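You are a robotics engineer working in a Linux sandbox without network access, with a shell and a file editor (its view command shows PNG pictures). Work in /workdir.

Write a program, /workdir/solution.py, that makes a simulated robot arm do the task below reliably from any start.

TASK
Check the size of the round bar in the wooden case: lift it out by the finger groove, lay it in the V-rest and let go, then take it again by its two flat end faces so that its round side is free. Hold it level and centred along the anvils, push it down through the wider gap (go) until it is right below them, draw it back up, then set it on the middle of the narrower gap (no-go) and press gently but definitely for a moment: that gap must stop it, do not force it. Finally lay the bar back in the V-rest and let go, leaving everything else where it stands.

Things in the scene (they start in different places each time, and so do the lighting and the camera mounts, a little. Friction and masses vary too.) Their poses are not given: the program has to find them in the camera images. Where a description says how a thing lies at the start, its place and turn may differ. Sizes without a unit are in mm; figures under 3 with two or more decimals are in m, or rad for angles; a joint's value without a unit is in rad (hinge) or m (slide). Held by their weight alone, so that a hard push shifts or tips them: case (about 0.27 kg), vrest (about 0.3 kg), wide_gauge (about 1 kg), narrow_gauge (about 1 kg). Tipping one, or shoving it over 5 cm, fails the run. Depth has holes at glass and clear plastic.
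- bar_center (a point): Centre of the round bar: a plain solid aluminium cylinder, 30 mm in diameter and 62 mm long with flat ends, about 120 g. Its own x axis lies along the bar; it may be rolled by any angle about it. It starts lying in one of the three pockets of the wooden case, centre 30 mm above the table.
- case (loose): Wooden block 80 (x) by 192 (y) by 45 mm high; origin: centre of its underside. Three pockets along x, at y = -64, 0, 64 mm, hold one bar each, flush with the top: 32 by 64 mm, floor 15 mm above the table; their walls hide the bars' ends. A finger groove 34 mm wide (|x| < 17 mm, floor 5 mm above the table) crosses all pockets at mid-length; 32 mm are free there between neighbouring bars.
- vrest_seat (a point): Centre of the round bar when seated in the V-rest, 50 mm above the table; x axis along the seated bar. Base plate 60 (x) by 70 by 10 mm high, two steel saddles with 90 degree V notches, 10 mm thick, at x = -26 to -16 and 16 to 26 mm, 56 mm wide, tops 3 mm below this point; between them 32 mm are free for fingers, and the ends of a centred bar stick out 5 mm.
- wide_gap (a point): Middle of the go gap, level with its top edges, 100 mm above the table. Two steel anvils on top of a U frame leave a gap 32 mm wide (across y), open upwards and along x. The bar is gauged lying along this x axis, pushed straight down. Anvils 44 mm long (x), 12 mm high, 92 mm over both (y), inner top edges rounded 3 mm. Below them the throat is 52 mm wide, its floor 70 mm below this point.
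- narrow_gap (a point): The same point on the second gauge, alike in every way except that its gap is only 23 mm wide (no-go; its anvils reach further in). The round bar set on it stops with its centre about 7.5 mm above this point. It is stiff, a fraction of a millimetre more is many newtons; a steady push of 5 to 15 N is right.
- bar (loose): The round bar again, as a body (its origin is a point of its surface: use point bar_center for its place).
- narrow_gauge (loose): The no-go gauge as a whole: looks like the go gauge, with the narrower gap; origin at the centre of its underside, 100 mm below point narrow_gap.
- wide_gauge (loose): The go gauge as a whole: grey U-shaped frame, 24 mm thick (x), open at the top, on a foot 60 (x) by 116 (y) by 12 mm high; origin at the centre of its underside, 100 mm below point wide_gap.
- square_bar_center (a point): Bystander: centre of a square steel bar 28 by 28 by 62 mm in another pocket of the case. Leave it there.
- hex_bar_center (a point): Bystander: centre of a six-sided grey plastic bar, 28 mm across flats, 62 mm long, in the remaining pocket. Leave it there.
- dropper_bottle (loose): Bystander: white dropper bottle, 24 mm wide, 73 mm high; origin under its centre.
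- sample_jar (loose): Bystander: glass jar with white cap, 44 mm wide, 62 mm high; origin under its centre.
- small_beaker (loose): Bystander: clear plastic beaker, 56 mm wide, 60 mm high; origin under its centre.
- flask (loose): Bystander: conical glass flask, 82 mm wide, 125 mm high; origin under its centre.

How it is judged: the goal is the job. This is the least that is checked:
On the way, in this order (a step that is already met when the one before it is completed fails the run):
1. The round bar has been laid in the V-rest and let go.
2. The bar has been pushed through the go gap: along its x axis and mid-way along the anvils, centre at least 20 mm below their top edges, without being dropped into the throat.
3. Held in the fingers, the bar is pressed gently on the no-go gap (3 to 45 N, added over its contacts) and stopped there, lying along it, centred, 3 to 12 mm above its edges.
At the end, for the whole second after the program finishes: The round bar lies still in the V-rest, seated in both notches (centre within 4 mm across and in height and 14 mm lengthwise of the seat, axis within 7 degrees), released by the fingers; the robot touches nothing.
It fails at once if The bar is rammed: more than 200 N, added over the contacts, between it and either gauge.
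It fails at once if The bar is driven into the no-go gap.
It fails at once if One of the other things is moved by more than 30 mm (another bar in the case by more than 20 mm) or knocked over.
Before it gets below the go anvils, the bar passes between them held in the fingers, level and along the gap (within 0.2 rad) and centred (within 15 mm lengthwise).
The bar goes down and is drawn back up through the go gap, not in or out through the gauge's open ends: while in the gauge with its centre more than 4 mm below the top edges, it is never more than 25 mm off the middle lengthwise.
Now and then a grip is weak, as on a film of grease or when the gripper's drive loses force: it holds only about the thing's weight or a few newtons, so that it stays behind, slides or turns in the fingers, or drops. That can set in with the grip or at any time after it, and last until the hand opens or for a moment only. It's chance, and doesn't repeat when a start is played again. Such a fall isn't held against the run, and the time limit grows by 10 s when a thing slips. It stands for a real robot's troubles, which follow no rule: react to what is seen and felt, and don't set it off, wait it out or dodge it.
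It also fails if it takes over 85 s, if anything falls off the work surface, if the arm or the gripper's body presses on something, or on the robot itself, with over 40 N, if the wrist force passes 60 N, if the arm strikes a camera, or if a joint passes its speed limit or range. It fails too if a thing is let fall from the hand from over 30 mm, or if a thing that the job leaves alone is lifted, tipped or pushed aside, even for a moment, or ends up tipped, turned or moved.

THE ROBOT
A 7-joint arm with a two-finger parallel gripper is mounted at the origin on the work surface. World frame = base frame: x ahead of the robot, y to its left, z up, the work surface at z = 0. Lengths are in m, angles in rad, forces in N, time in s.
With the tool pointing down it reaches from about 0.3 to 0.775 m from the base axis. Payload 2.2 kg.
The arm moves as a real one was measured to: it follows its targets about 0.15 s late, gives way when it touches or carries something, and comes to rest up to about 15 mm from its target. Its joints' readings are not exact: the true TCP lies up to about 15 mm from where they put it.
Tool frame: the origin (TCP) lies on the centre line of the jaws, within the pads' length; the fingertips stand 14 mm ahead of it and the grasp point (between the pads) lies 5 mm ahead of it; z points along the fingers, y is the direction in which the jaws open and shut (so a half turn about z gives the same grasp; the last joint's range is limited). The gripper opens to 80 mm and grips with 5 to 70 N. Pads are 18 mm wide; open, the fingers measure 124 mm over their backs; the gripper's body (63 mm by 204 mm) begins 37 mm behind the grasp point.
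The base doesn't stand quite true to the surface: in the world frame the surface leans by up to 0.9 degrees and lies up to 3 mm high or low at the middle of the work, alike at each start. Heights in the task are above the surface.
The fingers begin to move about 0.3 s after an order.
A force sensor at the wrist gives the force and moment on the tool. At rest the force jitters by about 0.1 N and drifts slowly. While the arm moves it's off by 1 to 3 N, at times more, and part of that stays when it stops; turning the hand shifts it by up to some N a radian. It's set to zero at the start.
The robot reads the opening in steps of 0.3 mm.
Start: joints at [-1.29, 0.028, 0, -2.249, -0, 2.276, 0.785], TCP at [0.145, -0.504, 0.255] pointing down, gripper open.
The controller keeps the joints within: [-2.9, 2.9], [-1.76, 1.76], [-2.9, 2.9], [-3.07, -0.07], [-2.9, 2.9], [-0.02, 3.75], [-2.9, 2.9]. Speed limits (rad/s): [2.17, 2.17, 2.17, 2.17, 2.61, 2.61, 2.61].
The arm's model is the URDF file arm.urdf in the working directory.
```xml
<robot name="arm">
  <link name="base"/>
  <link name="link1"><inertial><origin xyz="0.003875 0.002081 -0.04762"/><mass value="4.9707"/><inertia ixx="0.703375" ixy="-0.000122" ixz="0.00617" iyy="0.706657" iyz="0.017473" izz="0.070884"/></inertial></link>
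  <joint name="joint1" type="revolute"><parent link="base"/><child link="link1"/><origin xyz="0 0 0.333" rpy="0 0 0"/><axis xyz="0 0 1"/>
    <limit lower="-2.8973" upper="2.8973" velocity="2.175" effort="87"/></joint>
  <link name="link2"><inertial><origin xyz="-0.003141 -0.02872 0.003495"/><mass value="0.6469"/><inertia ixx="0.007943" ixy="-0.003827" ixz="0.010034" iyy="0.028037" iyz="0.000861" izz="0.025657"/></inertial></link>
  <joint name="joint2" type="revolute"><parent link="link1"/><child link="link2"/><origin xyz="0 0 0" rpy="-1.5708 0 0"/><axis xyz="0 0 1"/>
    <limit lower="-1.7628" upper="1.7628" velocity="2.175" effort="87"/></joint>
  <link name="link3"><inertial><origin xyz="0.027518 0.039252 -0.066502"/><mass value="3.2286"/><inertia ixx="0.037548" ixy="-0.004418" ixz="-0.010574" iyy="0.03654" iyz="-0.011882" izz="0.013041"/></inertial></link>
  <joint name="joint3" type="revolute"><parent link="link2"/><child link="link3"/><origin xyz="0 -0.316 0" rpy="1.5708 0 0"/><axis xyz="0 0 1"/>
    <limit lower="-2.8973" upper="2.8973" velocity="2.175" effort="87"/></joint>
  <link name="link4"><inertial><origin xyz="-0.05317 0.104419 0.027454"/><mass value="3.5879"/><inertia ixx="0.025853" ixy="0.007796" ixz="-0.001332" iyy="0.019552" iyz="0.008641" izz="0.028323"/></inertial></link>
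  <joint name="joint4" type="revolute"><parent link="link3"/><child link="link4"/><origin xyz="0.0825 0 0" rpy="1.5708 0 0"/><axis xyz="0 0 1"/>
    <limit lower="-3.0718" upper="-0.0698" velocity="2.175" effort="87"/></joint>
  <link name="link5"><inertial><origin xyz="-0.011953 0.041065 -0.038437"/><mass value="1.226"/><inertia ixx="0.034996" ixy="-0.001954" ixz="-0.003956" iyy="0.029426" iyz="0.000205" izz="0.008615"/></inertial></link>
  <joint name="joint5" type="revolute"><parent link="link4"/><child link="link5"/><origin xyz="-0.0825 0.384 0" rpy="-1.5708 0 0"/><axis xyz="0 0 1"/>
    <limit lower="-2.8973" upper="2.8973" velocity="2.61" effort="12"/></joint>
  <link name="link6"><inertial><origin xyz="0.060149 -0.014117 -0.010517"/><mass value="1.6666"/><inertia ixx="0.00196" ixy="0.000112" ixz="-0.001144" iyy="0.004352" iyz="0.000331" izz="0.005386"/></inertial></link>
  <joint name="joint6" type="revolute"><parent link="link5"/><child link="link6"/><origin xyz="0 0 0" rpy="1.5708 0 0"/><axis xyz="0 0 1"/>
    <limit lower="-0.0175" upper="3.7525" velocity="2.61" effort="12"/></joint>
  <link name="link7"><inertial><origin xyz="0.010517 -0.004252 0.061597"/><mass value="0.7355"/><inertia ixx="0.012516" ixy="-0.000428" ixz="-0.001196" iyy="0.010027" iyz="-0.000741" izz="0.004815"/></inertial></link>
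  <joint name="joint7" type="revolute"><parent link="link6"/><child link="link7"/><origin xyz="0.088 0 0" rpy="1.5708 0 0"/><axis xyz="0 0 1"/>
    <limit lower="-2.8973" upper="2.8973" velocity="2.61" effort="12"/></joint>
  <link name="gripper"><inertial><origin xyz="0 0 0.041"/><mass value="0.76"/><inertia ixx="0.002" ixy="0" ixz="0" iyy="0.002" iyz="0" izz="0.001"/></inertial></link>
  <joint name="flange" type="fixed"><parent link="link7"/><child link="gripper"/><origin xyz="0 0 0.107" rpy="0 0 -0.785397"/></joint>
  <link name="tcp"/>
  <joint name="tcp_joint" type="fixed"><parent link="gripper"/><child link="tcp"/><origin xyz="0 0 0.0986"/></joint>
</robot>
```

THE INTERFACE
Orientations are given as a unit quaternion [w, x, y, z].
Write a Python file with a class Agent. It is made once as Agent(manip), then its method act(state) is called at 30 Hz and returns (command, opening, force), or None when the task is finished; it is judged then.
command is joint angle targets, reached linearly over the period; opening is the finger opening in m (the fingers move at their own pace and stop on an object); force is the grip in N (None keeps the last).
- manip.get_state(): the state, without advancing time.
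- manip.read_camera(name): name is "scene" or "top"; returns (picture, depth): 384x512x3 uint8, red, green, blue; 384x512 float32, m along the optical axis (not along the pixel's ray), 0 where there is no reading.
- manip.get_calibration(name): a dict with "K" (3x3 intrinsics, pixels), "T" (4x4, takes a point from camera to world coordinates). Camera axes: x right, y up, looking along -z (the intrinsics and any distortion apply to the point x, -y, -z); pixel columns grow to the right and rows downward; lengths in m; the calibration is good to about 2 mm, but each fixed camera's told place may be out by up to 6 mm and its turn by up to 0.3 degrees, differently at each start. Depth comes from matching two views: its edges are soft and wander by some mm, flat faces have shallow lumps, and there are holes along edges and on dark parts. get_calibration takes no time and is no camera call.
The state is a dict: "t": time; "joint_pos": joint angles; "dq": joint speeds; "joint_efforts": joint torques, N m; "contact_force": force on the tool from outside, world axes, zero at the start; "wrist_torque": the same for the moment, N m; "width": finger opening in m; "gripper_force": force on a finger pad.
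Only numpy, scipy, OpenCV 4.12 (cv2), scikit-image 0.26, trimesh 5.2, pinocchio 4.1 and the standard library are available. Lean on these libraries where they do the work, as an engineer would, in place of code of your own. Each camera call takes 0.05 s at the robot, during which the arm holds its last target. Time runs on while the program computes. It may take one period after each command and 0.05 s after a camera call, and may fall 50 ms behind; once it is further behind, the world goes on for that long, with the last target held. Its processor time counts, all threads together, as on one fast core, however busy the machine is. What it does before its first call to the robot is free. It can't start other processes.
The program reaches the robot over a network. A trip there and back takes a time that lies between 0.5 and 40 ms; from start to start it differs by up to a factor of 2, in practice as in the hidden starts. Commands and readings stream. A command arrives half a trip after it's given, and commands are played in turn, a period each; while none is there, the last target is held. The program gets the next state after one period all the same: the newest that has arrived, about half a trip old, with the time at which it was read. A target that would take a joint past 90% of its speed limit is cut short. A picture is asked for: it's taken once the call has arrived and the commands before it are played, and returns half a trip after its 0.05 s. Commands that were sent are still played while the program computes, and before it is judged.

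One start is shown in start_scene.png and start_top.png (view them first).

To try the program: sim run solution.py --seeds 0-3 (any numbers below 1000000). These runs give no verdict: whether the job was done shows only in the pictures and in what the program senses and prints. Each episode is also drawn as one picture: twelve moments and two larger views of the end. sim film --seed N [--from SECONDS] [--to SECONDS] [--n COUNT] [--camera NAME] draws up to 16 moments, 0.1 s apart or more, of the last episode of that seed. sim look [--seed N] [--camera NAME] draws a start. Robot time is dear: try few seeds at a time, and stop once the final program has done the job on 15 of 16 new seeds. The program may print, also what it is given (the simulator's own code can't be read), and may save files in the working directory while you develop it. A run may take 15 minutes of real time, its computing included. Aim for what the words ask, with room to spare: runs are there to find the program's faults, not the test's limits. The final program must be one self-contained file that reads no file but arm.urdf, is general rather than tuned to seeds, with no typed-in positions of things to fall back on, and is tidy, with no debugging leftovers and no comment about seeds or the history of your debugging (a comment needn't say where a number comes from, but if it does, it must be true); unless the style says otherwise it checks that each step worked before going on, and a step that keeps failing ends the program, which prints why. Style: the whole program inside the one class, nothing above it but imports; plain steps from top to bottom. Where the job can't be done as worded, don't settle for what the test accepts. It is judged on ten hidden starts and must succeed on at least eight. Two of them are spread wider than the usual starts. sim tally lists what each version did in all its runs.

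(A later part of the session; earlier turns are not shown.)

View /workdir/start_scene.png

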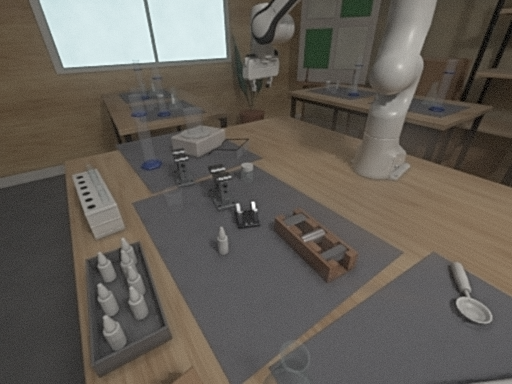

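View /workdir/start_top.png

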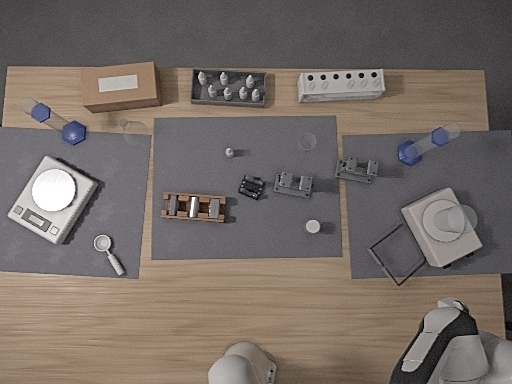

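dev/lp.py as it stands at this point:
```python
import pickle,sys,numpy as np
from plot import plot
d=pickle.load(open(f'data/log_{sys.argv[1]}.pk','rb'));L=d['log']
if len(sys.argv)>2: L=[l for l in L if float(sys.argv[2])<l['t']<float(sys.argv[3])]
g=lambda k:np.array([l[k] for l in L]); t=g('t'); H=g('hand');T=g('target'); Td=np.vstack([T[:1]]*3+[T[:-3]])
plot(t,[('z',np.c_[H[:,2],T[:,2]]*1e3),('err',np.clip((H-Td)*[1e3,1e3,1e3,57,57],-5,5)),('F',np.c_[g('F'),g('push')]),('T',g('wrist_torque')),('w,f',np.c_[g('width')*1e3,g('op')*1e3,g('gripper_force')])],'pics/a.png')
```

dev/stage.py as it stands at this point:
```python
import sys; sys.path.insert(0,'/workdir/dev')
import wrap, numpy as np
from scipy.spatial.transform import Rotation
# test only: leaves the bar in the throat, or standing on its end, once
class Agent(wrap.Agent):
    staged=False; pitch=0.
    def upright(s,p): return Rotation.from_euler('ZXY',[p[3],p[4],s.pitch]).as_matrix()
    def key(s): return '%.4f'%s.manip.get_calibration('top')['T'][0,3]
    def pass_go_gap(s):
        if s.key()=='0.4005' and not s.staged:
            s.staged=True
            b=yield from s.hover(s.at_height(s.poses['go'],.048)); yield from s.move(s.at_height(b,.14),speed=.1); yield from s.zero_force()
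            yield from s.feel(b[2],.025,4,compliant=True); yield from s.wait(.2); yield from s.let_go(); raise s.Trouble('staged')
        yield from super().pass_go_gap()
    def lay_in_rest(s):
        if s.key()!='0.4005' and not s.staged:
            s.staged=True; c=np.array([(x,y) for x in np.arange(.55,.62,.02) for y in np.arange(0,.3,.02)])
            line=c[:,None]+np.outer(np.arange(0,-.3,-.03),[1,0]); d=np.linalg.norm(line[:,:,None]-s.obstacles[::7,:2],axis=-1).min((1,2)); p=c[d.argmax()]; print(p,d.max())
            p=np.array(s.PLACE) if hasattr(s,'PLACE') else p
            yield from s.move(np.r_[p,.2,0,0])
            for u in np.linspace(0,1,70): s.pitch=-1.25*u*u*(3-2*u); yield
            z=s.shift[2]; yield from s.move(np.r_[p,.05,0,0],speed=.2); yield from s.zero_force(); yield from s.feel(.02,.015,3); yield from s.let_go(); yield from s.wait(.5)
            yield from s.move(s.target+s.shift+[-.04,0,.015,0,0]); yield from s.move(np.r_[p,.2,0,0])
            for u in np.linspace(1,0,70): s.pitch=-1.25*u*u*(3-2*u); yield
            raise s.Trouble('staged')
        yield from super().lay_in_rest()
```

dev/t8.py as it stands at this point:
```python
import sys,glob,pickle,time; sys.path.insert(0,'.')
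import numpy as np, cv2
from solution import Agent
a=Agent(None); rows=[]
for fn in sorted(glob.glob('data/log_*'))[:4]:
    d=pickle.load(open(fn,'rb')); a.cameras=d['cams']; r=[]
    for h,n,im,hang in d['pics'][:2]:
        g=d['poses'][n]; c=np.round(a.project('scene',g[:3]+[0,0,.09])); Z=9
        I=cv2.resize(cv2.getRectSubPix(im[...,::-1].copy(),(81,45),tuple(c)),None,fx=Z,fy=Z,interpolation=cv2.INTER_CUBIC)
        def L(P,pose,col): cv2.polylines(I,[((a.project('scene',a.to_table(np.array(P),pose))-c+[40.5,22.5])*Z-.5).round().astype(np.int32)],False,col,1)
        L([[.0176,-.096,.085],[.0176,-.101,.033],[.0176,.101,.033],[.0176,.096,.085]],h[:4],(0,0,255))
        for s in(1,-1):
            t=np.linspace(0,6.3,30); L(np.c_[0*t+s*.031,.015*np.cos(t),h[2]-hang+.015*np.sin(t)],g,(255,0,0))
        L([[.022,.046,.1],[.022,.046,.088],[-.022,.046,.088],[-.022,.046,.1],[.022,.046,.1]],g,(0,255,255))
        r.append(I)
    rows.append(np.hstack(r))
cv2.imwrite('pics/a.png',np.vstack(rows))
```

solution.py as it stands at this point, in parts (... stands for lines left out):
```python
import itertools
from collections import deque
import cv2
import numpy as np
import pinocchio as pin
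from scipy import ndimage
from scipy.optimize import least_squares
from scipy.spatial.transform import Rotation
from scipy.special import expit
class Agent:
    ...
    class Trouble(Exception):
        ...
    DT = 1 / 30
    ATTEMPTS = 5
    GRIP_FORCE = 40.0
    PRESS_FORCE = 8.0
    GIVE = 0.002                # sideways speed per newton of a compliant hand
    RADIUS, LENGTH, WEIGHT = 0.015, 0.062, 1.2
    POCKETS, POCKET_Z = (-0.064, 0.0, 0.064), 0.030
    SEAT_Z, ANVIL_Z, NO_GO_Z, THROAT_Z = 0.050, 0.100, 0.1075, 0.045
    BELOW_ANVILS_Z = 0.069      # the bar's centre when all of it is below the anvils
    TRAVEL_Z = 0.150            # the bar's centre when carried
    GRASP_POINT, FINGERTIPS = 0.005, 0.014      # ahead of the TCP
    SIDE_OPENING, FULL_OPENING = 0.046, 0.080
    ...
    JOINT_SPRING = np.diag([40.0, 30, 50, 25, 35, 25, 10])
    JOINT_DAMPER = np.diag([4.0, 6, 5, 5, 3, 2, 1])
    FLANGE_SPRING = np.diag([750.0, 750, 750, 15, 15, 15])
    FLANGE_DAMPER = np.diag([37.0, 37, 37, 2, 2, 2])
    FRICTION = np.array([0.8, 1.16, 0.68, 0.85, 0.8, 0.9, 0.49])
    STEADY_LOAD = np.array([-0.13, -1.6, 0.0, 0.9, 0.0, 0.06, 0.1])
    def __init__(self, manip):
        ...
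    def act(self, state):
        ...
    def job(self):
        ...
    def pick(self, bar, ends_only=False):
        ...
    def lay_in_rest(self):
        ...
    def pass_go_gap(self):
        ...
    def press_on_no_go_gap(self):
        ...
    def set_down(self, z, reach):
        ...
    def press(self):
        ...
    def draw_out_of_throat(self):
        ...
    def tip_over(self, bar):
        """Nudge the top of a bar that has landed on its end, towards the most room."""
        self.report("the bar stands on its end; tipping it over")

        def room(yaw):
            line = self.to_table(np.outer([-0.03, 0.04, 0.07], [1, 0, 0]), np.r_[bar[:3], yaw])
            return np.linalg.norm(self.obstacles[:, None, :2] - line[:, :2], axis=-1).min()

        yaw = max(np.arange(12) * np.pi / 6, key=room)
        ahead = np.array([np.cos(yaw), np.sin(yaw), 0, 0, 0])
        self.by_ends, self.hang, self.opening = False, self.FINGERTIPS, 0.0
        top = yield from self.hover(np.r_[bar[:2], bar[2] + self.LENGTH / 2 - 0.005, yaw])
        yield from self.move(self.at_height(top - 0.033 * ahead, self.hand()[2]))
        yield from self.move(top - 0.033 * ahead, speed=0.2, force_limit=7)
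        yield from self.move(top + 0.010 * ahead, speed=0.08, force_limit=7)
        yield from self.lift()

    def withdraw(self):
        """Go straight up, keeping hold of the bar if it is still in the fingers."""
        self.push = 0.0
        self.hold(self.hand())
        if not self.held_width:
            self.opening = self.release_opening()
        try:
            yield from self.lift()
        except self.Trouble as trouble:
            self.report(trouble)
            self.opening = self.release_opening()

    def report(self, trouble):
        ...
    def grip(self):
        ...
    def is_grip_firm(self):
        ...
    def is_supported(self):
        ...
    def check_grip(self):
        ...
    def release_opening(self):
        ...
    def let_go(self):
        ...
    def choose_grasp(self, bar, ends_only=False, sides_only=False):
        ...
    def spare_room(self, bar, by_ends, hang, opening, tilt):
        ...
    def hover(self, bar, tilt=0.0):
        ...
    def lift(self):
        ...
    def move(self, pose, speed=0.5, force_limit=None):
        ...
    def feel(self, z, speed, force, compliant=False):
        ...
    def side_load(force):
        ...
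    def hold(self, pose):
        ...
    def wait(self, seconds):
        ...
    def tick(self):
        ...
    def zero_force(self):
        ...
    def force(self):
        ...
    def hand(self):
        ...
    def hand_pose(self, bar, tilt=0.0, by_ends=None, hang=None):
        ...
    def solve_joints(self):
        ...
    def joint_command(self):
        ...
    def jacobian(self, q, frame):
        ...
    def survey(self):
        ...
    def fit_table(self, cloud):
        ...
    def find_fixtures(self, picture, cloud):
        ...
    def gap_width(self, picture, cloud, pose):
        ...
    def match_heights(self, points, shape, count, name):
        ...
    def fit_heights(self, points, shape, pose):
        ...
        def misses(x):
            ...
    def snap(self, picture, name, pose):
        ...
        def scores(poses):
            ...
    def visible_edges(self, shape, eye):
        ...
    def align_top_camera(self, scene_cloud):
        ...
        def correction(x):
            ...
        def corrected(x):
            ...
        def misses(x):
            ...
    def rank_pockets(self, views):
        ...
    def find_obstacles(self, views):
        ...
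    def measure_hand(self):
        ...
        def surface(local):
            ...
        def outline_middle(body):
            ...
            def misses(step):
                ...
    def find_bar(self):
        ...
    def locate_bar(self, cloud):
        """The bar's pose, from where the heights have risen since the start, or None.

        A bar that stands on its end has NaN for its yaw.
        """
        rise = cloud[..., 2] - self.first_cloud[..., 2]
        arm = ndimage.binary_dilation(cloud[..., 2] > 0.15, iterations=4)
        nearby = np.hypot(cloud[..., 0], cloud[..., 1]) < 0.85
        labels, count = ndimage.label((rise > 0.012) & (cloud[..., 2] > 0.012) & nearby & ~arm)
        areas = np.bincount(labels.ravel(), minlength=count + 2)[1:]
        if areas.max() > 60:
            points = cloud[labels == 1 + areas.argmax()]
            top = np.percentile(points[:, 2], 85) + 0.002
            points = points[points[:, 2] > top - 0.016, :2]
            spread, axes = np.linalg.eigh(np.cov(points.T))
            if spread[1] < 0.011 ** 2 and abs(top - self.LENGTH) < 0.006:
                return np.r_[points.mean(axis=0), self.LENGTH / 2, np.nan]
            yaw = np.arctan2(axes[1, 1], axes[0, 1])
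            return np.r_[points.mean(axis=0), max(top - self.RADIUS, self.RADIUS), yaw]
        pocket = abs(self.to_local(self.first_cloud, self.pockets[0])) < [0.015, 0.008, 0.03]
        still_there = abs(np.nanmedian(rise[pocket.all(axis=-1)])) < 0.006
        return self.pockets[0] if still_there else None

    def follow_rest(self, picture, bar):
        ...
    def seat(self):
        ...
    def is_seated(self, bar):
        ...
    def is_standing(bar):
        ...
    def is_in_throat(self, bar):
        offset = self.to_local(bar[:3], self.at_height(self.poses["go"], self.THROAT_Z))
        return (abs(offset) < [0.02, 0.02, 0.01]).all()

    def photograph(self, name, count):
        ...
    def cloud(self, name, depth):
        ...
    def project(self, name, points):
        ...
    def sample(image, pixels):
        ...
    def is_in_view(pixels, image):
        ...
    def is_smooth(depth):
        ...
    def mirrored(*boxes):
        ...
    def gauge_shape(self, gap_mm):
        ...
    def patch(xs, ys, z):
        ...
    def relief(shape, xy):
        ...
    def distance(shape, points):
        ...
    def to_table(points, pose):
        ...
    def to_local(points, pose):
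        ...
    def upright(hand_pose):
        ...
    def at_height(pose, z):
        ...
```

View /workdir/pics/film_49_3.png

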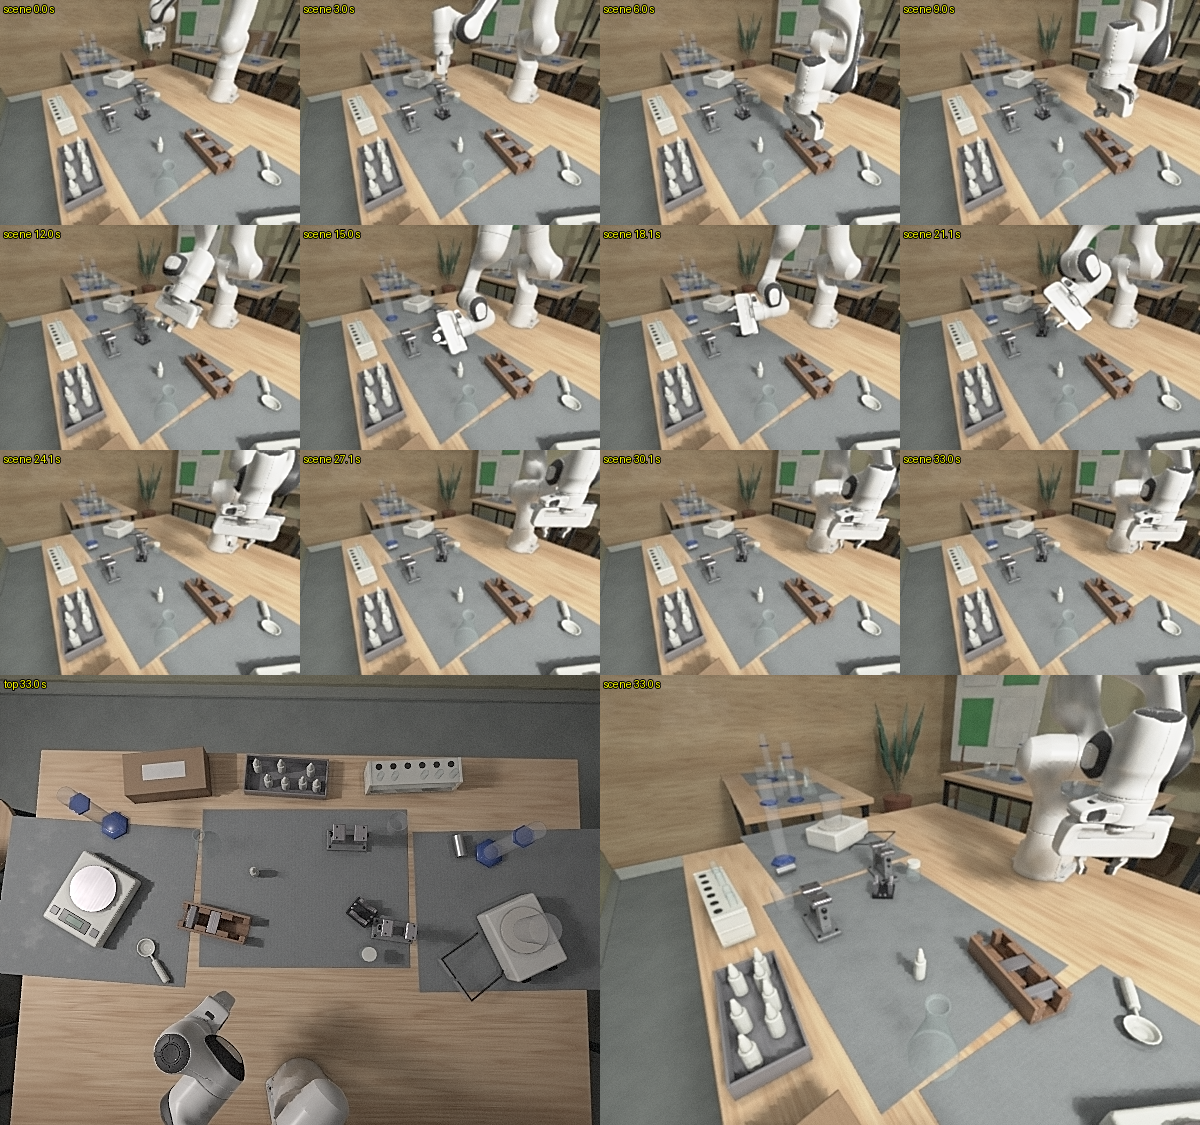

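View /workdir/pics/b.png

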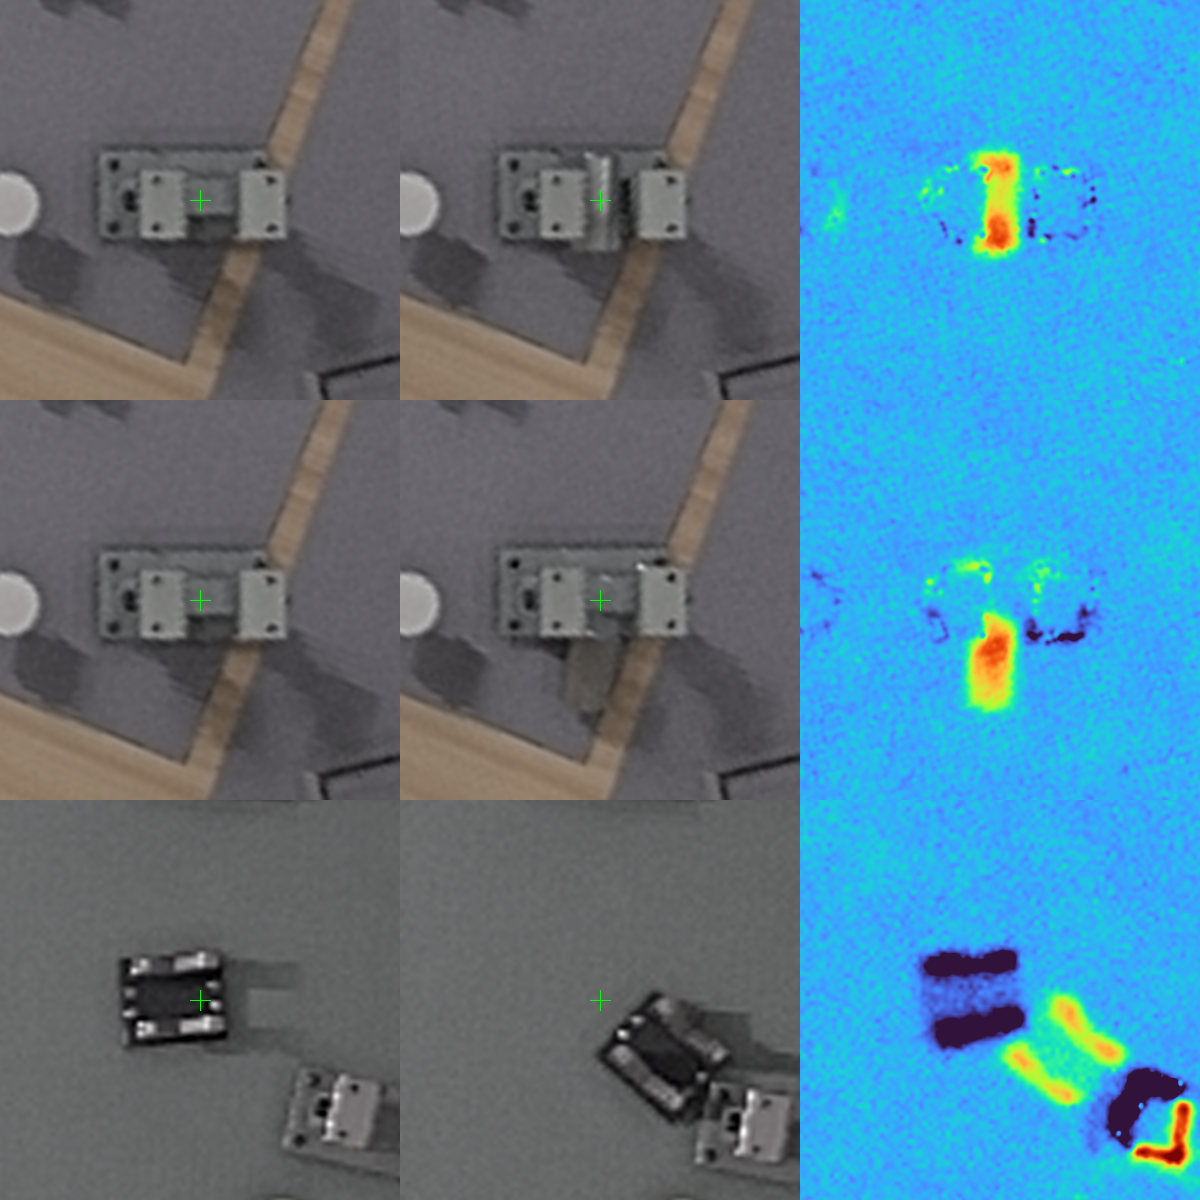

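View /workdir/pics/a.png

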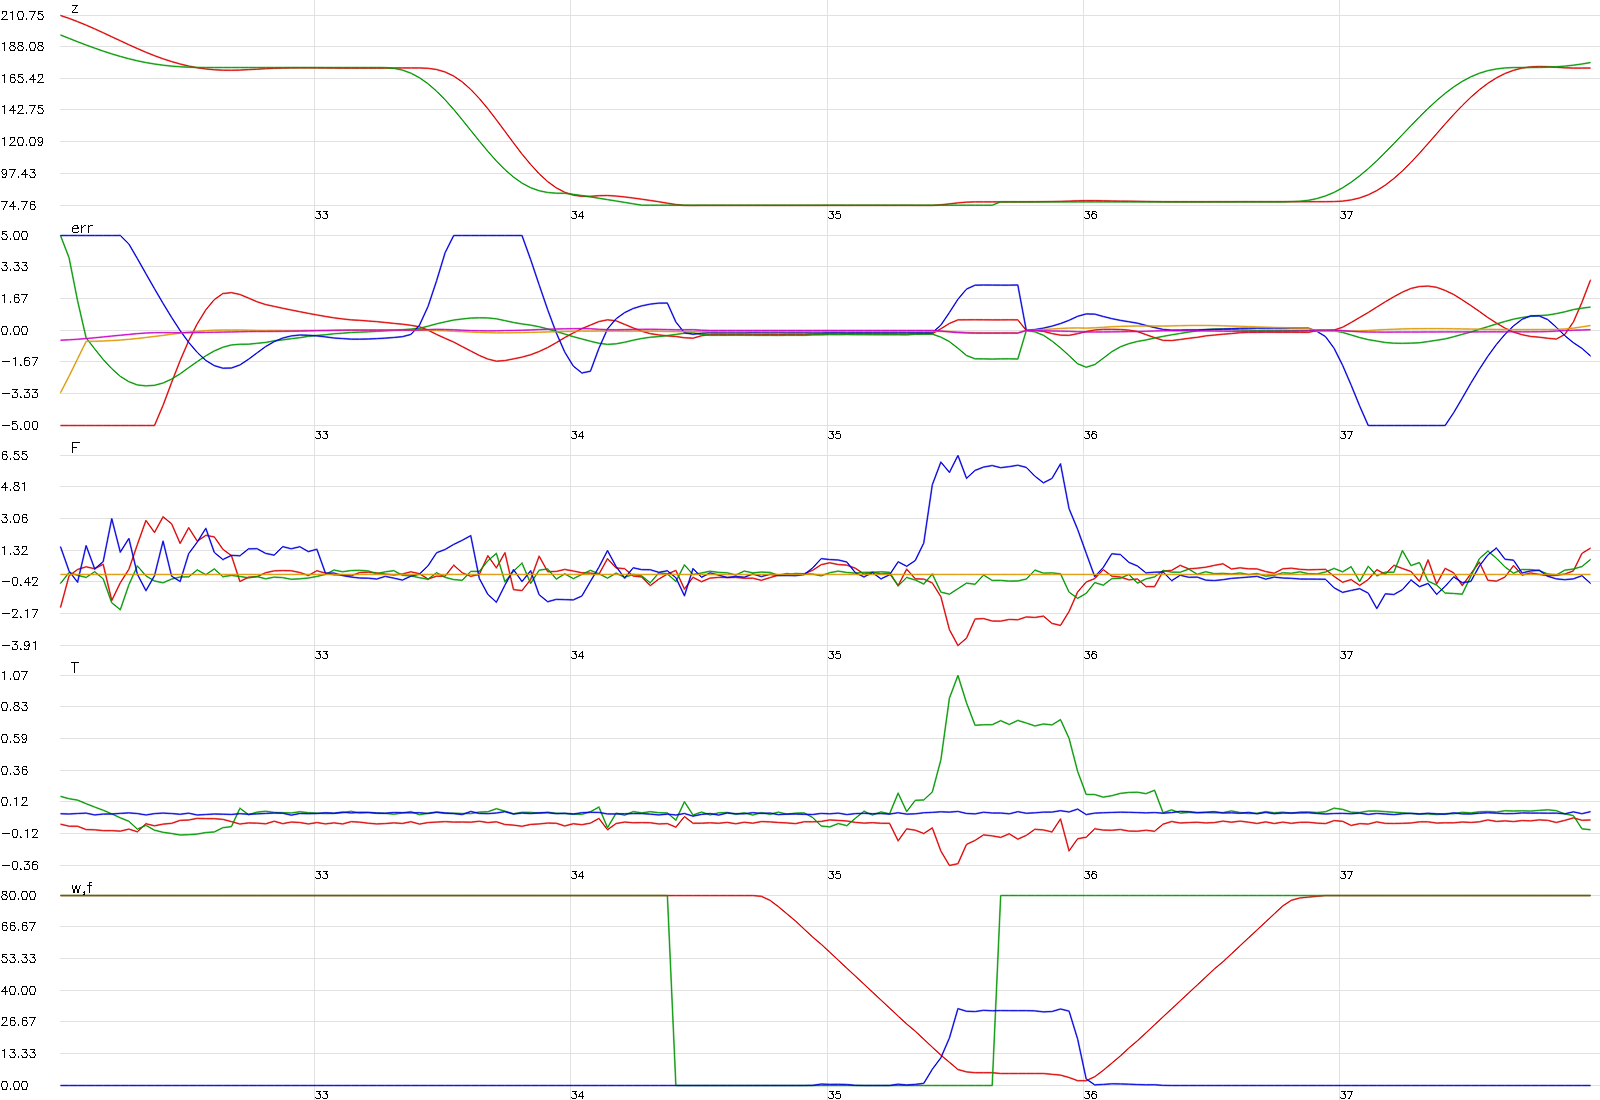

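```bash
cd /workdir; python - <<'E'
s=open('solution.py').read()
a='''            yaw = np.arctan2(axes[1, 1], axes[0, 1])
            return np.r_[points.mean(axis=0), max(top - self.RADIUS, self.RADIUS), yaw]
'''
assert a in s
s=s.replace(a,'''            yaw = np.arctan2(axes[1, 1], axes[0, 1])
            bar = np.r_[points.mean(axis=0), max(top - self.RADIUS, self.RADIUS), yaw]
            if self.is_in_throat(bar):      # half hidden, but the gauge fixes its height and yaw
                bar[2:] = self.THROAT_Z, self.poses["go"][3]
            return bar
''').replace("(abs(offset) < [0.02, 0.02, 0.01])","(abs(offset) < [0.015, 0.02, 0.02])")
open('solution.py','w').write(s)
E
sed -i 's/-1.25\*u/1.25*u/g; s/staged=False; pitch=0\./staged=False; pitch=0.; PLACE=(.40,.04)/; s/\[-.04,0,.015,0,0\]/[.04,0,.015,0,0]/; s/yield from s.move(np.r_\[p,.2,0,0\])$/yield from s.move(np.r_[p+[.04,0],.2,0,0])/' dev/stage.py
sim run dev/stage.py --seeds 13 | grep -v shift;  sim run dev/stage.py --seeds 3 | grep -v shift
```

```text
seed 13: ran (78.94 s, 1.0 s of it while the program computed)
  peaks (forces smoothed over 0.04 s; joint_speed as a share of its limit): {'wrist_N': 6.68, 'joint_speed': 0.64}
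  printed:
      8.1 grip True False hang 0.005 tilt 0.00 w 29.2 f 40.0 [-0.1 -0.  -0.2]
      14.9 feel False bar at [ 0.5 -0.6 50.5] maxF [0.6 0.8 2.4]
      20.8 grip True True hang 0.022 tilt 0.00 w 61.5 f 40.0 [ 0.3 -0.2 -0.2]
      27.8 feel True bar at [-0.1 -0.2 50.5] maxF [0.4 0.8 0.7]
    28.6 s: staged.
      30.8 bar (array([ 426.5, -254.1,   45. ,   22. ]), 'vs seat', array([-167.4, -108.6,   -5. ]), np.float64(8.0))
      31.3 bar (array([ 429.3, -254. ,   45. ,   22. ]), 'vs seat', array([-164.7, -109.1,   -5. ]), np.float64(8.0))
      31.8 bar (array([ 428. , -254.8,   45. ,   22. ]), 'vs seat', array([-166.2, -109.6,   -5. ]), np.float64(8.0))
      35.7 grip True True hang 0.024 tilt 0.00 w 61.5 f 40.0 [ 0.  -0.   0.1]
      40.3 feel True bar at [  0.2   1.8 118.2] maxF [1.1 1.8 1.2]
      45.6 feel False bar at [ 0.7 -0.3 49.4] maxF [0.6 0.8 2.5]
      50.0 grip True True hang 0.022 tilt 0.00 w 61.5 f 40.0 [-0.  -0.1 -0.3]
      57.4 feel True bar at [-0.1  0.9 70.3] maxF [0.8 1.6 0.9]
      59.8 feel True bar at [  0.3   1.6 115.6] maxF [1.  0.5 0.6]
      67.2 feel False bar at [ -0.5   3.9 106.6] maxF [0.9 1.6 2.4]
      69.0 press True [ -0.6   3.9 106.3] [-0.3  0.3  7.9]
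      74.4 feel False bar at [-0.  -0.5 48.5] maxF [0.8 0.5 2.7]
      77.4 bar (array([ 558. , -109.6,   49.9, -165.5]), 'vs seat', array([-4.1, -1.2, -0.1]), np.float64(0.0))
    Done: the bar passes the go gap and is stopped by the no-go gap.
    log 0.4005
seed 13 drawn, picture: /workdir/pics/film_50_13.png
1 run
seed 3: ran (51.33 s, 1.02 s of it while the program computed)
  peaks (forces smoothed over 0.04 s; joint_speed as a share of its limit): {'wrist_N': 2.7, 'joint_speed': 0.55}
  printed:
      7.6 grip True False hang 0.005 tilt 0.00 w 29.2 f 40.0 [-0.  -0.1 -0.8]
    [0.6 0. ] 0.10142656190074353
    20.5 s: staged.
      22.4 bar (array([412.2,  47.2,  31. ,   nan]), 'vs seat', array([-79. , 160.5, -19. ]), np.float64(nan))
      22.9 bar (array([411.2,  48.8,  31. ,   nan]), 'vs seat', array([-79.7, 162.2, -19. ]), np.float64(nan))
    22.9 s: the bar stands on its end; tipping it over.
      29.8 bar (array([377.9,  45.3,  31. ,   nan]), 'vs seat', array([-113.1,  164.1,  -19. ]), np.float64(nan))
      30.2 bar (array([378.6,  45. ,  31. ,   nan]), 'vs seat', array([-112.5,  163.7,  -19. ]), np.float64(nan))
    30.2 s: the bar stands on its end; tipping it over.
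      37.0 bar (array([345.7,  49.2,  31. ,   nan]), 'vs seat', array([-144.3,  173. ,  -19. ]), np.float64(nan))
      37.5 bar (array([345.1,  49.7,  31. ,   nan]), 'vs seat', array([-144.8,  173.7,  -19. ]), np.float64(nan))
    37.5 s: the bar stands on its end; tipping it over.
      44.2 bar (array([312.3,  62.6,  31. ,   nan]), 'vs seat', array([-175.2,  191.6,  -19. ]), np.float64(nan))
      44.6 bar (array([312.3,  62.8,  31. ,   nan]), 'vs seat', array([-175.1,  191.8,  -19. ]), np.float64(nan))
    44.6 s: the bar stands on its end; tipping it over.
    Stopped: the job went wrong 5 times.
    log 0.3907
seed 3 drawn, picture: /workdir/pics/film_51_3.png
1 run
```

```bash
cd /workdir; cat > dev/moved.py <<'E'
import sys,glob,pickle,os; sys.path.insert(0,'.')
import numpy as np, cv2
from solution import Agent
a=Agent(None); np.set_printoptions(precision=1,suppress=True)
for fn in sorted(glob.glob('data/log_*'),key=os.path.getmtime):
    d=pickle.load(open(fn,'rb')); a.cameras=d['cams']; out=[]
    for n,(hx,hy,z) in dict(case=(.045,.1,.045),rest=(.038,.043,.012),go=(.035,.06,.06),no_go=(.035,.06,.06)).items():
        P=a.patch(np.arange(-hx,hx,.001),np.arange(-hy,hy,.001),z); uv=a.project('top',a.to_table(P,d['poses'][n]))
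        A,B=[a.sample(d['looks'][i][0].astype('f4').mean(2),uv) for i in(0,-1)]
        m=np.ones(A.shape,bool)
        if n=='rest': m=abs(P[...,1])>.024
        if n=='case': m=abs(P[...,0])>.033
        C=d['looks'][-1][0].astype('f4').mean(2); best=None
        from scipy.optimize import minimize
        def cost(x):
            B=a.sample(C,a.project('top',a.to_table(P,d['poses'][n]+[x[0]/1e3,x[1]/1e3,0,x[2]/57.3]))); return -np.corrcoef(A[m],B[m])[0,1]
        x0=min(([i,j,0] for i in range(-6,7,2) for j in range(-6,7,2)),key=cost)
        r=minimize(cost,x0,method='Nelder-Mead',options=dict(initial_simplex=np.vstack([x0,x0+np.eye(3)]),xatol=.02)); out.append(f'{n} {r.x} {-r.fun:.2f}')
    print(fn[9:-3],*out,sep=' | ')
E
python dev/moved.py; cp data/log_0.4005.pk data/keep_0.4005.pk; python dev/lp.py 0.4005 43 51; python - <<'E'
s=open('/workdir/solution.py').read()
i=s.index('        top = yield from self.hover(np.r_[bar[:2]'); j=s.index('    def withdraw')
s=s[:i]+'''        top = yield from self.hover(np.r_[bar[:2], self.LENGTH, yaw])
        start = top - 0.031 * ahead - [0, 0, 0.008, 0, 0]
        yield from self.move(self.at_height(start, self.hand()[2]))
        yield from self.move(start, speed=0.2, force_limit=7)
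        # The near edge rises as the bar tips; a level push would only slide it along.
        yield from self.move(top - 0.010 * ahead + [0, 0, 0.002, 0, 0], speed=0.08, force_limit=7)
        yield from self.move(top + 0.012 * ahead + [0, 0, 0.002, 0, 0], speed=0.08, force_limit=7)
        yield from self.lift()

'''+s[j:]
open('/workdir/solution.py','w').write(s)
E
sim run dev/stage.py --seeds 3 | grep -v shift
```

View /workdir/pics/a.png

```text
0.3859 | case [-0.1 -0.8 -0. ] 0.98 | rest [ 0.3  0.4 -0.5] 0.96 | go [0. 0. 0.] 1.00 | no_go [0. 0. 0.] 1.00
0.3732 | case [-0.5 -0.6  0.1] 0.92 | rest [ 0.2  0.4 -0. ] 0.90 | go [ 0.2 -0.5  0.1] 0.89 | no_go [ 0.3 -0.1  0.1] 0.92
0.4030 | case [ 0.1 -0.6  0.1] 0.97 | rest [ 0.1 -0.1  0. ] 0.93 | go [0. 0. 0.] 1.00 | no_go [0. 0. 0.] 0.99
0.4005 | case [-0.  -1.8 -0. ] 0.97 | rest [ 0.6 -1.9  0.3] 0.90 | go [ 0.4 -0.8  0. ] 0.97 | no_go [0. 0. 0.] 1.00
0.3907 | case [-0.2 -0.2 -0.2] 0.94 | rest [0. 0. 0.] 1.00 | go [0. 0. 0.] 1.00 | no_go [0. 0. 0.] 1.00
seed 3: ran (75.23 s, 1.13 s of it while the program computed)
  peaks (forces smoothed over 0.04 s; joint_speed as a share of its limit): {'wrist_N': 6.57, 'joint_speed': 0.64}
  printed:
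      7.6 grip True False hang 0.005 tilt 0.00 w 29.2 f 40.0 [-0.  -0.  -0.9]
    [0.6 0. ] 0.10142656190074353
    20.5 s: staged.
      22.4 bar (array([412.7,  47.1,  31. ,   nan]), 'vs seat', array([-78.5, 160.4, -19. ]), np.float64(nan))
      22.9 bar (array([413.3,  47.4,  31. ,   nan]), 'vs seat', array([-77.9, 160.6, -19. ]), np.float64(nan))
    22.9 s: the bar stands on its end; tipping it over.
      29.8 bar (array([362.8,  47. ,  15. , 170.4]), 'vs seat', array([-127.8,  168.2,  -35. ]), np.float64(161.0))
      30.3 bar (array([362.9,  47.1,  15.3, 174.8]), 'vs seat', array([-127.7,  168.2,  -34.7]), np.float64(166.0))
    35.1 s: the grip is weak; gripping anew.
      36.4 grip True False hang 0.005 tilt 0.00 w 29.2 f 40.0 [-0.2 -0.2  0.1]
      42.8 feel False bar at [ 0.7 -0.9 51. ] maxF [0.7 1.1 2.9]
    49.0 s: the grip is weak; gripping anew.
      50.3 grip True True hang 0.009 tilt -0.00 w 61.8 f 39.9 [ 0.1 -0.  -0.1]
      57.6 feel True bar at [-0.3 -0.7 70.2] maxF [0.4 1.7 0.5]
      60.0 feel True bar at [  0.3  -0.3 115.5] maxF [0.5 1.2 0.6]
      64.3 feel False bar at [  0.6  -0.5 113.1] maxF [0.4 1.4 3.1]
      66.2 press True [  0.5  -0.6 112.8] [-0.4 -0.4  8. ]
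      70.8 feel False bar at [ 0.3 -0.3 55. ] maxF [1.  0.6 3.2]
      73.7 bar (array([ 509.2,  -97.9,   50.3, -169. ]), 'vs seat', array([-6.2,  1.9,  0.3]), np.float64(2.0))
    Done: the bar passes the go gap and is stopped by the no-go gap.
    log 0.3907
seed 3 drawn, picture: /workdir/pics/film_52_3.png
1 run
```

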